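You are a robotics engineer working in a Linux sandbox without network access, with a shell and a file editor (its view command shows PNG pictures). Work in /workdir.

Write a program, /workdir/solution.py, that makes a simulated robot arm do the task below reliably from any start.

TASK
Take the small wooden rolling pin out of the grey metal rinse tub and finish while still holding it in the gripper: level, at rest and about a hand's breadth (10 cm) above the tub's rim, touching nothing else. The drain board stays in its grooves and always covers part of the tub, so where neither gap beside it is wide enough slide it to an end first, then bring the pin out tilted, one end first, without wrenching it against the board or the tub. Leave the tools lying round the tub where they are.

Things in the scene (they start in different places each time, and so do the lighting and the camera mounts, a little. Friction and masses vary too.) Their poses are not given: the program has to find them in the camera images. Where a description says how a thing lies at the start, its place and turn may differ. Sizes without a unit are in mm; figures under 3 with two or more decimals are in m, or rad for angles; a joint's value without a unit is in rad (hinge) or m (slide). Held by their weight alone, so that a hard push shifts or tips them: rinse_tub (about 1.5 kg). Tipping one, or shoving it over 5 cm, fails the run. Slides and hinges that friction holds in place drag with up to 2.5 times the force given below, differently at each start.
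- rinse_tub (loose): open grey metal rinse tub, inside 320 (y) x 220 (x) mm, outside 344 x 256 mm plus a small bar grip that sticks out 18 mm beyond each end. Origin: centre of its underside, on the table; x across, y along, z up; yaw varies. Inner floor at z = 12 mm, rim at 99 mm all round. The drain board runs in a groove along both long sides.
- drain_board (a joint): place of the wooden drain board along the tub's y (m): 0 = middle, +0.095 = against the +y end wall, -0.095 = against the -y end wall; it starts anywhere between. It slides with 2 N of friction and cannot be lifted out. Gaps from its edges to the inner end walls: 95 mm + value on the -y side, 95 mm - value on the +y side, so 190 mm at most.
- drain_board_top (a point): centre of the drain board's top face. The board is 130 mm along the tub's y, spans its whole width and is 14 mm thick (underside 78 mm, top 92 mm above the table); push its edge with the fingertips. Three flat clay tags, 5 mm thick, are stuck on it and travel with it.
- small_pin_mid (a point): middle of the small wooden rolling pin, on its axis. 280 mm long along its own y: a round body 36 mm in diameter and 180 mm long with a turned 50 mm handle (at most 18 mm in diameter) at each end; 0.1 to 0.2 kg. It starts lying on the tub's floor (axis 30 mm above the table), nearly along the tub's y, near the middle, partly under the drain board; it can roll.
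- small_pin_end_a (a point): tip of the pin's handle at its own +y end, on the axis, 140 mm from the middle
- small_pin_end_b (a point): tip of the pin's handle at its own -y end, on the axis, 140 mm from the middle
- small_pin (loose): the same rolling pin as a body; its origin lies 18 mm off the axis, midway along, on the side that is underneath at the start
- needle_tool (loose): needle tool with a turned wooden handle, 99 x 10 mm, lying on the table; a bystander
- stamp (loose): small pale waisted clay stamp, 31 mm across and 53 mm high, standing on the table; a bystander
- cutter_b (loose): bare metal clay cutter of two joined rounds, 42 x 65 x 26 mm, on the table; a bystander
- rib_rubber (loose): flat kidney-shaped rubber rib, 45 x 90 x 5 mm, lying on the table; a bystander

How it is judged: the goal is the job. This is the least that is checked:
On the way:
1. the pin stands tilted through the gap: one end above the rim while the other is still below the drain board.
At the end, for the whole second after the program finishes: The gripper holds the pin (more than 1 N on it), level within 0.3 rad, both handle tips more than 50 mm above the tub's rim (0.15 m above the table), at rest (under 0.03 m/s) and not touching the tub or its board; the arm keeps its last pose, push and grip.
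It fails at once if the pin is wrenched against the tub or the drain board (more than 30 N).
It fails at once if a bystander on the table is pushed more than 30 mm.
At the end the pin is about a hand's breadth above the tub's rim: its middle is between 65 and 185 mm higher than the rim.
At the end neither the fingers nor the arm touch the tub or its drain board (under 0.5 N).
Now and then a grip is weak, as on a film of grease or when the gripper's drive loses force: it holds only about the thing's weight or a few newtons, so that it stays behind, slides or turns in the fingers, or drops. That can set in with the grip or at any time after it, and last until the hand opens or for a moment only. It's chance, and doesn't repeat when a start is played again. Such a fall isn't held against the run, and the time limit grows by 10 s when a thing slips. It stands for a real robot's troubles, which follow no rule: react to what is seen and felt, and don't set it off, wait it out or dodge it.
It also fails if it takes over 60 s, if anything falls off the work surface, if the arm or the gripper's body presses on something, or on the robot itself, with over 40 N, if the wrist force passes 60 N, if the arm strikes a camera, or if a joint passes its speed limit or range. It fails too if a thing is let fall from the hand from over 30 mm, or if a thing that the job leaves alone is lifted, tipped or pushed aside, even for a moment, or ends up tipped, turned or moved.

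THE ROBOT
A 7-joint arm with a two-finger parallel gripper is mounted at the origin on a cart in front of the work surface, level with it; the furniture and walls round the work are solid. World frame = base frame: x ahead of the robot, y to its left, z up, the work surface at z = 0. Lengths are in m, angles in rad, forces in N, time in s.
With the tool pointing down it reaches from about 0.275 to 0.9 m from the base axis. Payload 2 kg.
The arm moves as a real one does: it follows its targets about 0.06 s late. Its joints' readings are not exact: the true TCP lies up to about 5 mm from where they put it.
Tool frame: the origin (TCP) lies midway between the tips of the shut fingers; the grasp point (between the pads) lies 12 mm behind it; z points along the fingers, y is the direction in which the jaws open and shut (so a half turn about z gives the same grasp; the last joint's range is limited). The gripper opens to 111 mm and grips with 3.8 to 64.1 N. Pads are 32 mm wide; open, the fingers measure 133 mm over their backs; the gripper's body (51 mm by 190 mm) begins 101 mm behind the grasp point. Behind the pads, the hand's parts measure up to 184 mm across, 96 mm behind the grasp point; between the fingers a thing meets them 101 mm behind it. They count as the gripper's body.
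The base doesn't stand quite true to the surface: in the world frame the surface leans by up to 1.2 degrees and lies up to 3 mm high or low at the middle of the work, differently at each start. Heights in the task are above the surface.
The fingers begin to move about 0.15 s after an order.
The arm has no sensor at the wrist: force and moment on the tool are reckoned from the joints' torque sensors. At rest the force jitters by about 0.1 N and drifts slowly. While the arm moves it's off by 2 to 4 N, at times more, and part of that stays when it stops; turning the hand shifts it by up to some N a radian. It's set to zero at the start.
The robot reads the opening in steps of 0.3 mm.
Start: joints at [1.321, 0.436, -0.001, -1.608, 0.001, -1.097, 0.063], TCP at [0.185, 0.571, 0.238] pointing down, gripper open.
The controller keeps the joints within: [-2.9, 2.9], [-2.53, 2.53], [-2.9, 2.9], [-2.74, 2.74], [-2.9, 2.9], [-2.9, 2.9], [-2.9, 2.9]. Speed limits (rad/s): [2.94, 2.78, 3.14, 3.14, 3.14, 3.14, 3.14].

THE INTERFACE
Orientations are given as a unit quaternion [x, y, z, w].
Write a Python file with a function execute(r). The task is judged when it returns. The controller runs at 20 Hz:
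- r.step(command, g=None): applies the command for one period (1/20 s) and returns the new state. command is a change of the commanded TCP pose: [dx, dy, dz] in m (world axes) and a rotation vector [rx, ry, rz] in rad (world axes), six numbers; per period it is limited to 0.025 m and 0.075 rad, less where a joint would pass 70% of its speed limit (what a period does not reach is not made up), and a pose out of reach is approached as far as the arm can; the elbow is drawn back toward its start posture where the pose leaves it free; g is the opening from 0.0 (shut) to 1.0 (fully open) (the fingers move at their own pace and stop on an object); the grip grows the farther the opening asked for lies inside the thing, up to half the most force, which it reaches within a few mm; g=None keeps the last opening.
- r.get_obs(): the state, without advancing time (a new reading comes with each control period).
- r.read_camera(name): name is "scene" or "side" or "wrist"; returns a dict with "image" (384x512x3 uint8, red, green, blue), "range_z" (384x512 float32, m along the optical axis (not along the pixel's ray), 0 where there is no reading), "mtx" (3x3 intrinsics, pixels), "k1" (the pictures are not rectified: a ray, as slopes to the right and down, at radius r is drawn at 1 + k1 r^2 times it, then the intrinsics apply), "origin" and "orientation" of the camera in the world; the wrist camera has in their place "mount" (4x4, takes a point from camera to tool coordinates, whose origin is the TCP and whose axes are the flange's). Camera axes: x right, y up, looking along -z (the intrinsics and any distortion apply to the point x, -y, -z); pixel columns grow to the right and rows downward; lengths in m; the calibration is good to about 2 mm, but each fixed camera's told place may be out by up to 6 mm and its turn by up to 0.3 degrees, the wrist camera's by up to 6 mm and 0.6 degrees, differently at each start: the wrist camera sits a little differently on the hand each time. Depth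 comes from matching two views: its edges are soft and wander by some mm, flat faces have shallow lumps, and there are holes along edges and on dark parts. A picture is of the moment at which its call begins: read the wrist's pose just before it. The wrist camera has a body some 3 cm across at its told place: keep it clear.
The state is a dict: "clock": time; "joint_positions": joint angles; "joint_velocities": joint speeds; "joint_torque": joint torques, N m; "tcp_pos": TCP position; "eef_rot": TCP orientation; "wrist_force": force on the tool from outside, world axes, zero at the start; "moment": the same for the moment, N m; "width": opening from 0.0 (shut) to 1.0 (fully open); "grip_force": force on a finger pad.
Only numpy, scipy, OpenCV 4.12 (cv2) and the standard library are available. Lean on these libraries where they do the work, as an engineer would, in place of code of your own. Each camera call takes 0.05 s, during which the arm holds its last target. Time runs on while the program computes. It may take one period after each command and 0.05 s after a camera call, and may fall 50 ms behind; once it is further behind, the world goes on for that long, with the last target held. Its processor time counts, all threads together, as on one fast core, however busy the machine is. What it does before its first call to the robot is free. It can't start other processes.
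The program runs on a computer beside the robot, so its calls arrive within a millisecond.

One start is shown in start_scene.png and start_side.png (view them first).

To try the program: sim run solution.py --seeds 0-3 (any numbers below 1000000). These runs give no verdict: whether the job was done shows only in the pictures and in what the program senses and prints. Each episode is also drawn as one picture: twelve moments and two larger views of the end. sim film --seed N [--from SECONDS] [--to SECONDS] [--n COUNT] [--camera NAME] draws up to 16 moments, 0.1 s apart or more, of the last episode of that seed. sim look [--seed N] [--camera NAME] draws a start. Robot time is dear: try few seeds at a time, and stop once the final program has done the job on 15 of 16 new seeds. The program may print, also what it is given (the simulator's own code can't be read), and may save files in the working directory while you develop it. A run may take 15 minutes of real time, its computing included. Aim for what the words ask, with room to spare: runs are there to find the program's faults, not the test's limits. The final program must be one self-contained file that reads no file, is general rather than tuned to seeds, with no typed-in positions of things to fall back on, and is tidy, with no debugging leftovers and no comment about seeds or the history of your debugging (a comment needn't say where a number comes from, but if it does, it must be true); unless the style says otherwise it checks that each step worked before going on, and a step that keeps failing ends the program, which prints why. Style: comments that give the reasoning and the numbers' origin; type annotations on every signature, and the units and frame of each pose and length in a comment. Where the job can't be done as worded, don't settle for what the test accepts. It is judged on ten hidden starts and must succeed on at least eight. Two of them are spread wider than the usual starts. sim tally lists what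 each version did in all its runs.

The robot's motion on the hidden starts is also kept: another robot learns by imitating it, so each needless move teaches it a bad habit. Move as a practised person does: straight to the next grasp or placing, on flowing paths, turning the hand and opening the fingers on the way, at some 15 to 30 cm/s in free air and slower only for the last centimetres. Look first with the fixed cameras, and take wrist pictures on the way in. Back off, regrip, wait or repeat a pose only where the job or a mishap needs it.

View /workdir/start_scene.png

View /workdir/start_side.png

```bash
cd /workdir; ls -la; sim --help; sim run --help; sim look --help; nproc; python3 -c "import matplotlib; print(matplotlib.__version__)"; python3 --version
```

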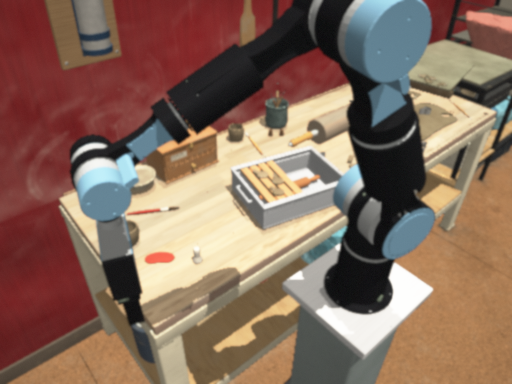

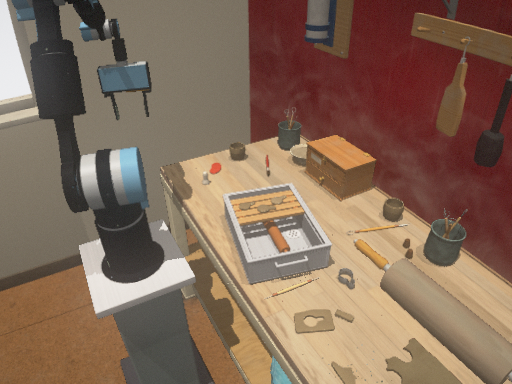

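```text
total 596
drwxr-xr-x  3 agent agent   4096 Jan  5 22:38 .
drwxr-xr-x 23 root  root    4096 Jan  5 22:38 ..
drwxr-xr-x  2 agent agent   4096 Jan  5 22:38 pics
-rw-r--r--  1 agent agent 272618 Jan  1  1970 start_scene.png
-rw-r--r--  1 agent agent 319572 Jan  1  1970 start_side.png
usage: sim [-h] {run,look,film,tally} ...

positional arguments:
  {run,look,film,tally}

options:
  -h, --help            show this help message and exit
usage: sim run [-h] [--seeds SEEDS] [--film] program

positional arguments:
  program

options:
  -h, --help     show this help message and exit
  --seeds SEEDS
  --film
usage: sim look [-h] [--seed SEED] [--camera CAMERA]

options:
  -h, --help       show this help message and exit
  --seed SEED
  --camera CAMERA
4
Python 3.13.15
Traceback (most recent call last):
  File "<string>", line 1, in <module>
    import matplotlib; print(matplotlib.__version__)
    ^^^^^^^^^^^^^^^^^
ModuleNotFoundError: No module named 'matplotlib'
```

```bash
cd /workdir; mkdir -p d; cat > dump.py <<'E'
import numpy as np, pickle, os, time
def execute(r):
    o=r.get_obs()
    d={n:r.read_camera(n) for n in ("scene","side","wrist")}
    d['obs']=o
    print(o)
    for n in ("scene","side","wrist"):
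        print(n,{k:v for k,v in d[n].items() if k not in('image','range_z')})
    f='d/s_%d.pkl'%int(abs(d['scene']['origin'][0])*1e6)
    print(f, [a for a in dir(r) if not a.startswith('_')])
    pickle.dump(d,open(f,'wb'))
E
time sim run dump.py --seeds 0-7; ls d pics
```

```text
seed 0: ran (1.45 s)
  peaks (forces smoothed over 0.04 s; joint_speed as a share of its limit): {'wrist_N': 0.04, 'joint_speed': 0.0}
  printed:
    {'clock': 0.0, 'joint_positions': array([ 1.32139311e+00,  4.36976390e-01, -1.11439467e-03, -1.60822566e+00,
            7.23134769e-04, -1.09713094e+00,  6.30150740e-02]), 'joint_velocities': array([-0.00318078, -0.00145639, -0.00289005,  0.00018918,  0.0016377 ,
            0.00452692,  0.00039441]), 'joint_torque': array([-6.92122283e-02, -3.96302922e+01, -2.15121870e+00,  1.51817366e+01,
           -7.11976625e-01, -1.72532521e-02,  2.57874127e-02]), 'tcp_pos': array([0.18507369, 0.57068106, 0.23804757]), 'eef_rot': array([ 8.08899062e-01,  5.87947415e-01, -3.39754857e-04,  1.69859924e-04]), 'wrist_force': array([0., 0., 0.]), 'moment': array([-0.00222436, -0.0014388 , -0.00334578]), 'grip_force': 0.0, 'width': 1.0007825148407987}
    scene {'mtx': array([[415.98296092,   0.        , 254.31454768],
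           [  0.        , 415.98296092, 188.91939027],
           [  0.        ,   0.        ,   1.        ]]), 'k1': -0.07054161845483435, 'origin': array([-0.39454313,  0.73437884,  0.94676786]), 'orientation': array([-0.18583061,  0.39961149,  0.82756392, -0.34772921])}
    side {'mtx': array([[385.97938599,   0.        , 260.8237942 ],
           [  0.        , 385.97938599, 197.15445685],
           [  0.        ,   0.        ,   1.        ]]), 'k1': -0.12029294983587689, 'origin': array([-0.09143621, -0.9458494 ,  0.83246891]), 'orientation': array([ 0.44946673, -0.11401994, -0.24522854,  0.85137658])}
    wrist {'mtx': array([[383.62327146,   0.        , 250.48609506],
           [  0.        , 383.62327146, 191.06815834],
           [  0.        ,   0.        ,   1.        ]]), 'k1': -0.05694272848454259, 'mount': array([[-8.16316904e-04,  9.71306593e-01,  2.37829425e-01,
             7.50028260e-02],
           [ 9.99999641e-01,  7.39068431e-04,  4.13971361e-04,
            -1.63755752e-02],
           [ 2.26320893e-04,  2.37829677e-01, -9.71306848e-01,
            -1.96897662e-01],
           [ 0.00000000e+00,  0.00000000e+00,  0.00000000e+00,
             1.00000000e+00]])}
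    d/s_394543.pkl ['Unreachable', 'get_obs', 'read_camera', 'step']
seed 1: ran (1.45 s)
  peaks (forces smoothed over 0.04 s; joint_speed as a share of its limit): {'wrist_N': 0.02, 'joint_speed': 0.0}
  printed:
    {'clock': 0.0, 'joint_positions': array([ 1.32141916e+00,  4.36972236e-01, -1.12660833e-03, -1.60901532e+00,
            7.38472087e-04, -1.09712703e+00,  6.29959126e-02]), 'joint_velocities': array([-2.86248080e-03, -8.78687226e-05,  3.50908302e-03,  2.74785198e-03,
            1.88421862e-03,  2.67259150e-03,  1.33365579e-03]), 'joint_torque': array([-7.02024419e-01, -3.88788840e+01, -2.27194950e+00,  1.40264613e+01,
           -7.27762414e-01,  3.97378741e-02,  2.53785356e-02]), 'tcp_pos': array([0.18495373, 0.57026577, 0.23775384]), 'eef_rot': array([ 8.08891035e-01,  5.87958083e-01, -6.43391236e-04,  4.15908588e-04]), 'wrist_force': array([0., 0., 0.]), 'moment': array([ 0.00330165, -0.00755403,  0.00223494]), 'grip_force': 0.0, 'width': 1.0007825148407987}
    scene {'mtx': array([[415.98296092,   0.        , 254.31454768],
           [  0.        , 415.98296092, 188.91939027],
           [  0.        ,   0.        ,   1.        ]]), 'k1': -0.07054161845483435, 'origin': array([-0.36305575,  0.76428863,  0.9509647 ]), 'orientation': array([-0.17840627,  0.40200837,  0.81757223, -0.37166669])}
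    side {'mtx': array([[385.97938599,   0.        , 260.8237942 ],
           [  0.        , 385.97938599, 197.15445685],
           [  0.        ,   0.        ,   1.        ]]), 'k1': -0.12029294983587689, 'origin': array([-0.05975714, -0.93058249,  0.87283833]), 'orientation': array([ 0.4274035 , -0.10632696, -0.24142945,  0.86471535])}
    wrist {'mtx': array([[383.62327146,   0.        , 250.48609506],
           [  0.        , 383.62327146, 191.06815834],
           [  0.        ,   0.        ,   1.        ]]), 'k1': -0.05694272848454259, 'mount': array([[-8.16316904e-04,  9.71306593e-01,  2.37829425e-01,
             7.50029314e-02],
           [ 9.99999641e-01,  7.39068431e-04,  4.13971361e-04,
            -1.63761221e-02],
           [ 2.26320893e-04,  2.37829677e-01, -9.71306848e-01,
            -1.96893567e-01],
           [ 0.00000000e+00,  0.00000000e+00,  0.00000000e+00,
             1.00000000e+00]])}
    d/s_363055.pkl ['Unreachable', 'get_obs', 'read_camera', 'step']
seed 2: ran (1.45 s)
  peaks (forces smoothed over 0.04 s; joint_speed as a share of its limit): {'wrist_N': 0.03, 'joint_speed': 0.0}
  printed:
    {'clock': 0.0, 'joint_positions': array([ 1.32141187e+00,  4.36303735e-01, -1.12259072e-03, -1.60899755e+00,
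            7.12156977e-04, -1.09708936e+00,  6.30023297e-02]), 'joint_velocities': array([ 0.00210781,  0.00112461,  0.00143433, -0.00214979,  0.0018845 ,
            0.00055541, -0.00014666]), 'joint_torque': array([ 8.31794313e-02, -4.54229253e+01, -2.14247896e+00,  1.38087797e+01,
           -6.94524059e-01, -2.36209912e-02, -4.48635276e-03]), 'tcp_pos': array([0.18498121, 0.57033147, 0.23816141]), 'eef_rot': array([ 8.08890615e-01,  5.87959019e-01, -3.57943374e-04,  1.93086679e-04]), 'wrist_force': array([0., 0., 0.]), 'moment': array([ 0.00083151,  0.00433804, -0.00236266]), 'grip_force': 0.0, 'width': 1.0007825148407987}
    scene {'mtx': array([[415.98296092,   0.        , 254.31454768],
           [  0.        , 415.98296092, 188.91939027],
           [  0.        ,   0.        ,   1.        ]]), 'k1': -0.07054161845483435, 'origin': array([-0.40287158,  0.73142443,  0.95077864]), 'orientation': array([-0.18480634,  0.39962835,  0.82045301, -0.36469256])}
    side {'mtx': array([[385.97938599,   0.        , 260.8237942 ],
           [  0.        , 385.97938599, 197.15445685],
           [  0.        ,   0.        ,   1.        ]]), 'k1': -0.12029294983587689, 'origin': array([-0.07205716, -0.94838745,  0.84282152]), 'orientation': array([ 0.45497036, -0.11406738, -0.23519061,  0.85127903])}
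    wrist {'mtx': array([[383.62327146,   0.        , 250.48609506],
           [  0.        , 383.62327146, 191.06815834],
           [  0.        ,   0.        ,   1.        ]]), 'k1': -0.05694272848454259, 'mount': array([[-8.16316904e-04,  9.71306593e-01,  2.37829425e-01,
             7.50081114e-02],
           [ 9.99999641e-01,  7.39068431e-04,  4.13971361e-04,
            -1.63807527e-02],
           [ 2.26320893e-04,  2.37829677e-01, -9.71306848e-01,
            -1.96887040e-01],
           [ 0.00000000e+00,  0.00000000e+00,  0.00000000e+00,
             1.00000000e+00]])}
    d/s_402871.pkl ['Unreachable', 'get_obs', 'read_camera', 'step']
seed 3: ran (1.45 s)
  peaks (forces smoothed over 0.04 s; joint_speed as a share of its limit): {'wrist_N': 0.02, 'joint_speed': 0.0}
  printed:
    {'clock': 0.0, 'joint_positions': array([ 1.32138512e+00,  4.36983683e-01, -1.14117002e-03, -1.60900001e+00,
            7.20086051e-04, -1.09710664e+00,  6.30053540e-02]), 'joint_velocities': array([ 0.00025482,  0.00172298, -0.00076422, -0.00171468,  0.0003996 ,
           -0.00272003, -0.00038774]), 'joint_torque': array([ 7.76509903e-01, -3.95972257e+01, -1.81859260e+00,  1.38118192e+01,
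           -6.46790657e-01,  1.81806357e-03,  3.11507719e-02]), 'tcp_pos': array([0.1849902 , 0.57026912, 0.23775433]), 'eef_rot': array([ 8.08905234e-01,  5.87938564e-01, -6.26874356e-04,  4.16839347e-04]), 'wrist_force': array([0., 0., 0.]), 'moment': array([-0.00219739, -0.00305477, -0.00467128]), 'grip_force': 0.0, 'width': 1.0007825148407987}
    scene {'mtx': array([[415.98296092,   0.        , 254.31454768],
           [  0.        , 415.98296092, 188.91939027],
           [  0.        ,   0.        ,   1.        ]]), 'k1': -0.07054161845483435, 'origin': array([-0.40865591,  0.75082991,  0.93329948]), 'orientation': array([-0.18713426,  0.40936959,  0.81113465, -0.3734406 ])}
    side {'mtx': array([[385.97938599,   0.        , 260.8237942 ],
           [  0.        , 385.97938599, 197.15445685],
           [  0.        ,   0.        ,   1.        ]]), 'k1': -0.12029294983587689, 'origin': array([-0.10888945, -0.9439102 ,  0.8361193 ]), 'orientation': array([ 0.44311989, -0.13535757, -0.21746205,  0.85908867])}
    wrist {'mtx': array([[383.62327146,   0.        , 250.48609506],
           [  0.        , 383.62327146, 191.06815834],
           [  0.        ,   0.        ,   1.        ]]), 'k1': -0.05694272848454259, 'mount': array([[-8.16316904e-04,  9.71306593e-01,  2.37829425e-01,
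             7.50048310e-02],
           [ 9.99999641e-01,  7.39068431e-04,  4.13971361e-04,
            -1.63773042e-02],
           [ 2.26320893e-04,  2.37829677e-01, -9.71306848e-01,
            -1.96895422e-01],
           [ 0.00000000e+00,  0.00000000e+00,  0.00000000e+00,
             1.00000000e+00]])}
    d/s_408655.pkl ['Unreachable', 'get_obs', 'read_camera', 'step']
seed 4: ran (1.45 s)
  peaks (forces smoothed over 0.04 s; joint_speed as a share of its limit): {'wrist_N': 0.03, 'joint_speed': 0.0}
  printed:
    {'clock': 0.0, 'joint_positions': array([ 1.32141663e+00,  4.36303824e-01, -1.12496603e-03, -1.60900071e+00,
            7.35657561e-04, -1.09713492e+00,  6.29844522e-02]), 'joint_velocities': array([-0.00101716, -0.001448  , -0.00164895,  0.00061791,  0.00113451,
           -0.00067335, -0.00016218]), 'joint_torque': array([-5.00624159e-01, -4.45144760e+01, -2.21565627e+00,  1.40167238e+01,
           -7.44358463e-01,  7.29277845e-02, -1.13087123e-02]), 'tcp_pos': array([0.18496796, 0.5703157 , 0.23815927]), 'eef_rot': array([ 8.08887737e-01,  5.87962959e-01, -3.83092343e-04,  2.00983798e-04]), 'wrist_force': array([0., 0., 0.]), 'moment': array([ 0.00867652, -0.00623184,  0.00931759]), 'grip_force': 0.0, 'width': 1.0007825148407987}
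    scene {'mtx': array([[415.98296092,   0.        , 254.31454768],
           [  0.        , 415.98296092, 188.91939027],
           [  0.        ,   0.        ,   1.        ]]), 'k1': -0.07054161845483435, 'origin': array([-0.37214483,  0.77046137,  0.96992569]), 'orientation': array([-0.17149657,  0.4032926 ,  0.81929849, -0.36972151])}
    side {'mtx': array([[385.97938599,   0.        , 260.8237942 ],
           [  0.        , 385.97938599, 197.15445685],
           [  0.        ,   0.        ,   1.        ]]), 'k1': -0.12029294983587689, 'origin': array([-0.07488648, -0.92719165,  0.87637375]), 'orientation': array([ 0.43426415, -0.12242861, -0.23323808,  0.86140924])}
    wrist {'mtx': array([[383.62327146,   0.        , 250.48609506],
           [  0.        , 383.62327146, 191.06815834],
           [  0.        ,   0.        ,   1.        ]]), 'k1': -0.05694272848454259, 'mount': array([[-8.16316904e-04,  9.71306593e-01,  2.37829425e-01,
             7.50010150e-02],
           [ 9.99999641e-01,  7.39068431e-04,  4.13971361e-04,
            -1.63747242e-02],
           [ 2.26320893e-04,  2.37829677e-01, -9.71306848e-01,
            -1.96893524e-01],
           [ 0.00000000e+00,  0.00000000e+00,  0.00000000e+00,
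             1.00000000e+00]])}
    d/s_372144.pkl ['Unreachable', 'get_obs', 'read_camera', 'step']
seed 5: ran (1.45 s)
  peaks (forces smoothed over 0.04 s; joint_speed as a share of its limit): {'wrist_N': 0.02, 'joint_speed': 0.0}
  printed:
    {'clock': 0.0, 'joint_positions': array([ 1.32140734e+00,  4.36980010e-01, -1.12687859e-03, -1.60824243e+00,
            7.30925267e-04, -1.09711528e+00,  6.29813989e-02]), 'joint_velocities': array([-0.00163428, -0.00289676,  0.00118131, -0.00081839,  0.00185657,
           -0.00216172, -0.00206089]), 'joint_torque': array([-5.48614108e-02, -3.99156286e+01, -2.19842666e+00,  1.50831456e+01,
           -7.25087129e-01, -4.00592355e-02,  3.71765817e-02]), 'tcp_pos': array([0.18506875, 0.5706772 , 0.23803943]), 'eef_rot': array([ 8.08889354e-01,  5.87960770e-01, -3.42097846e-04,  1.70729182e-04]), 'wrist_force': array([0., 0., 0.]), 'moment': array([-0.00073327,  0.00196272,  0.00314626]), 'grip_force': 0.0, 'width': 1.0007825148407987}
    scene {'mtx': array([[415.98296092,   0.        , 254.31454768],
           [  0.        , 415.98296092, 188.91939027],
           [  0.        ,   0.        ,   1.        ]]), 'k1': -0.07054161845483435, 'origin': array([-0.38761984,  0.75632465,  0.94943497]), 'orientation': array([-0.19353786,  0.40676731,  0.81634765, -0.36146917])}
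    side {'mtx': array([[385.97938599,   0.        , 260.8237942 ],
           [  0.        , 385.97938599, 197.15445685],
           [  0.        ,   0.        ,   1.        ]]), 'k1': -0.12029294983587689, 'origin': array([-0.06287791, -0.95617184,  0.83218446]), 'orientation': array([ 0.45417646, -0.10529259, -0.22723608,  0.85498595])}
    wrist {'mtx': array([[383.62327146,   0.        , 250.48609506],
           [  0.        , 383.62327146, 191.06815834],
           [  0.        ,   0.        ,   1.        ]]), 'k1': -0.05694272848454259, 'mount': array([[-8.16316904e-04,  9.71306593e-01,  2.37829425e-01,
             7.50083006e-02],
           [ 9.99999641e-01,  7.39068431e-04,  4.13971361e-04,
            -1.63805438e-02],
           [ 2.26320893e-04,  2.37829677e-01, -9.71306848e-01,
            -1.96889835e-01],
           [ 0.00000000e+00,  0.00000000e+00,  0.00000000e+00,
             1.00000000e+00]])}
    d/s_387619.pkl ['Unreachable', 'get_obs', 'read_camera', 'step']
seed 6: ran (1.45 s)
  peaks (forces smoothed over 0.04 s; joint_speed as a share of its limit): {'wrist_N': 0.02, 'joint_speed': 0.0}
  printed:
    {'clock': 0.0, 'joint_positions': array([ 1.32140661e+00,  4.36965066e-01, -1.12577604e-03, -1.60823156e+00,
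            7.23366378e-04, -1.09711228e+00,  6.29982248e-02]), 'joint_velocities': array([ 0.00018797, -0.00168853, -0.00127282,  0.00193052,  0.00038743,
           -0.00226268,  0.00029593]), 'joint_torque': array([-5.85203470e-01, -3.91144083e+01, -2.28813190e+00,  1.52952562e+01,
           -7.71006280e-01,  3.55577249e-02,  5.73432405e-03]), 'tcp_pos': array([0.18507294, 0.57068473, 0.23805273]), 'eef_rot': array([ 8.08893209e-01,  5.87955476e-01, -3.29013867e-04,  1.63948240e-04]), 'wrist_force': array([0., 0., 0.]), 'moment': array([0.00381718, 0.00138911, 0.00177043]), 'grip_force': 0.0, 'width': 1.0007825148407987}
    scene {'mtx': array([[415.98296092,   0.        , 254.31454768],
           [  0.        , 415.98296092, 188.91939027],
           [  0.        ,   0.        ,   1.        ]]), 'k1': -0.07054161845483435, 'origin': array([-0.36331496,  0.76936962,  0.97777957]), 'orientation': array([-0.18070636,  0.40183006,  0.82381287, -0.35666535])}
    side {'mtx': array([[385.97938599,   0.        , 260.8237942 ],
           [  0.        , 385.97938599, 197.15445685],
           [  0.        ,   0.        ,   1.        ]]), 'k1': -0.12029294983587689, 'origin': array([-0.07649576, -0.94460583,  0.8711213 ]), 'orientation': array([ 0.44161338, -0.11307994, -0.23029784,  0.85974034])}
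    wrist {'mtx': array([[383.62327146,   0.        , 250.48609506],
           [  0.        , 383.62327146, 191.06815834],
           [  0.        ,   0.        ,   1.        ]]), 'k1': -0.05694272848454259, 'mount': array([[-8.16316904e-04,  9.71306593e-01,  2.37829425e-01,
             7.50032389e-02],
           [ 9.99999641e-01,  7.39068431e-04,  4.13971361e-04,
            -1.63762302e-02],
           [ 2.26320893e-04,  2.37829677e-01, -9.71306848e-01,
            -1.96894574e-01],
           [ 0.00000000e+00,  0.00000000e+00,  0.00000000e+00,
             1.00000000e+00]])}
    d/s_363314.pkl ['Unreachable', 'get_obs', 'read_camera', 'step']
seed 7: ran (1.45 s)
  peaks (forces smoothed over 0.04 s; joint_speed as a share of its limit): {'wrist_N': 0.02, 'joint_speed': 0.0}
  printed:
    {'clock': 0.0, 'joint_positions': array([ 1.32138590e+00,  4.36306210e-01, -1.13199307e-03, -1.60824866e+00,
            7.20259079e-04, -1.09710791e+00,  6.29979068e-02]), 'joint_velocities': array([ 0.00015214,  0.00029118,  0.0029235 , -0.00210436,  0.00123853,
            0.00213072, -0.000975  ]), 'joint_torque': array([ 3.72145753e-01, -4.56213677e+01, -2.09238200e+00,  1.51472388e+01,
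           -6.95209724e-01, -6.47045180e-02,  2.77986912e-02]), 'tcp_pos': array([0.18509833, 0.57071584, 0.23844126]), 'eef_rot': array([ 8.08900481e-01,  5.87945579e-01, -7.87252677e-05, -4.03415664e-05]), 'wrist_force': array([0., 0., 0.]), 'moment': array([-0.00465953,  0.00312042,  0.00845341]), 'grip_force': 0.0, 'width': 1.0007825148407987}
    scene {'mtx': array([[415.98296092,   0.        , 254.31454768],
           [  0.        , 415.98296092, 188.91939027],
           [  0.        ,   0.        ,   1.        ]]), 'k1': -0.07054161845483435, 'origin': array([-0.41756554,  0.73634739,  0.93784685]), 'orientation': array([-0.19758224,  0.41034167,  0.81537787, -0.3574072 ])}
    side {'mtx': array([[385.97938599,   0.        , 260.8237942 ],
           [  0.        , 385.97938599, 197.15445685],
           [  0.        ,   0.        ,   1.        ]]), 'k1': -0.12029294983587689, 'origin': array([-0.09765947, -0.96893877,  0.8149568 ]), 'orientation': array([ 0.45756331, -0.12688064, -0.21690001,  0.85293112])}
    wrist {'mtx': array([[383.62327146,   0.        , 250.48609506],
           [  0.        , 383.62327146, 191.06815834],
           [  0.        ,   0.        ,   1.        ]]), 'k1': -0.05694272848454259, 'mount': array([[-8.16316904e-04,  9.71306593e-01,  2.37829425e-01,
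             7.50009824e-02],
           [ 9.99999641e-01,  7.39068431e-04,  4.13971361e-04,
            -1.63748544e-02],
           [ 2.26320893e-04,  2.37829677e-01, -9.71306848e-01,
            -1.96892222e-01],
           [ 0.00000000e+00,  0.00000000e+00,  0.00000000e+00,
             1.00000000e+00]])}
    d/s_417565.pkl ['Unreachable', 'get_obs', 'read_camera', 'step']
8 run
d:
s_363055.pkl
s_363314.pkl
s_372144.pkl
s_387619.pkl
s_394543.pkl
s_402871.pkl
s_408655.pkl
s_417565.pkl

pics:

real	0m29.028s
user	0m0.040s
sys	0m0.009s
```

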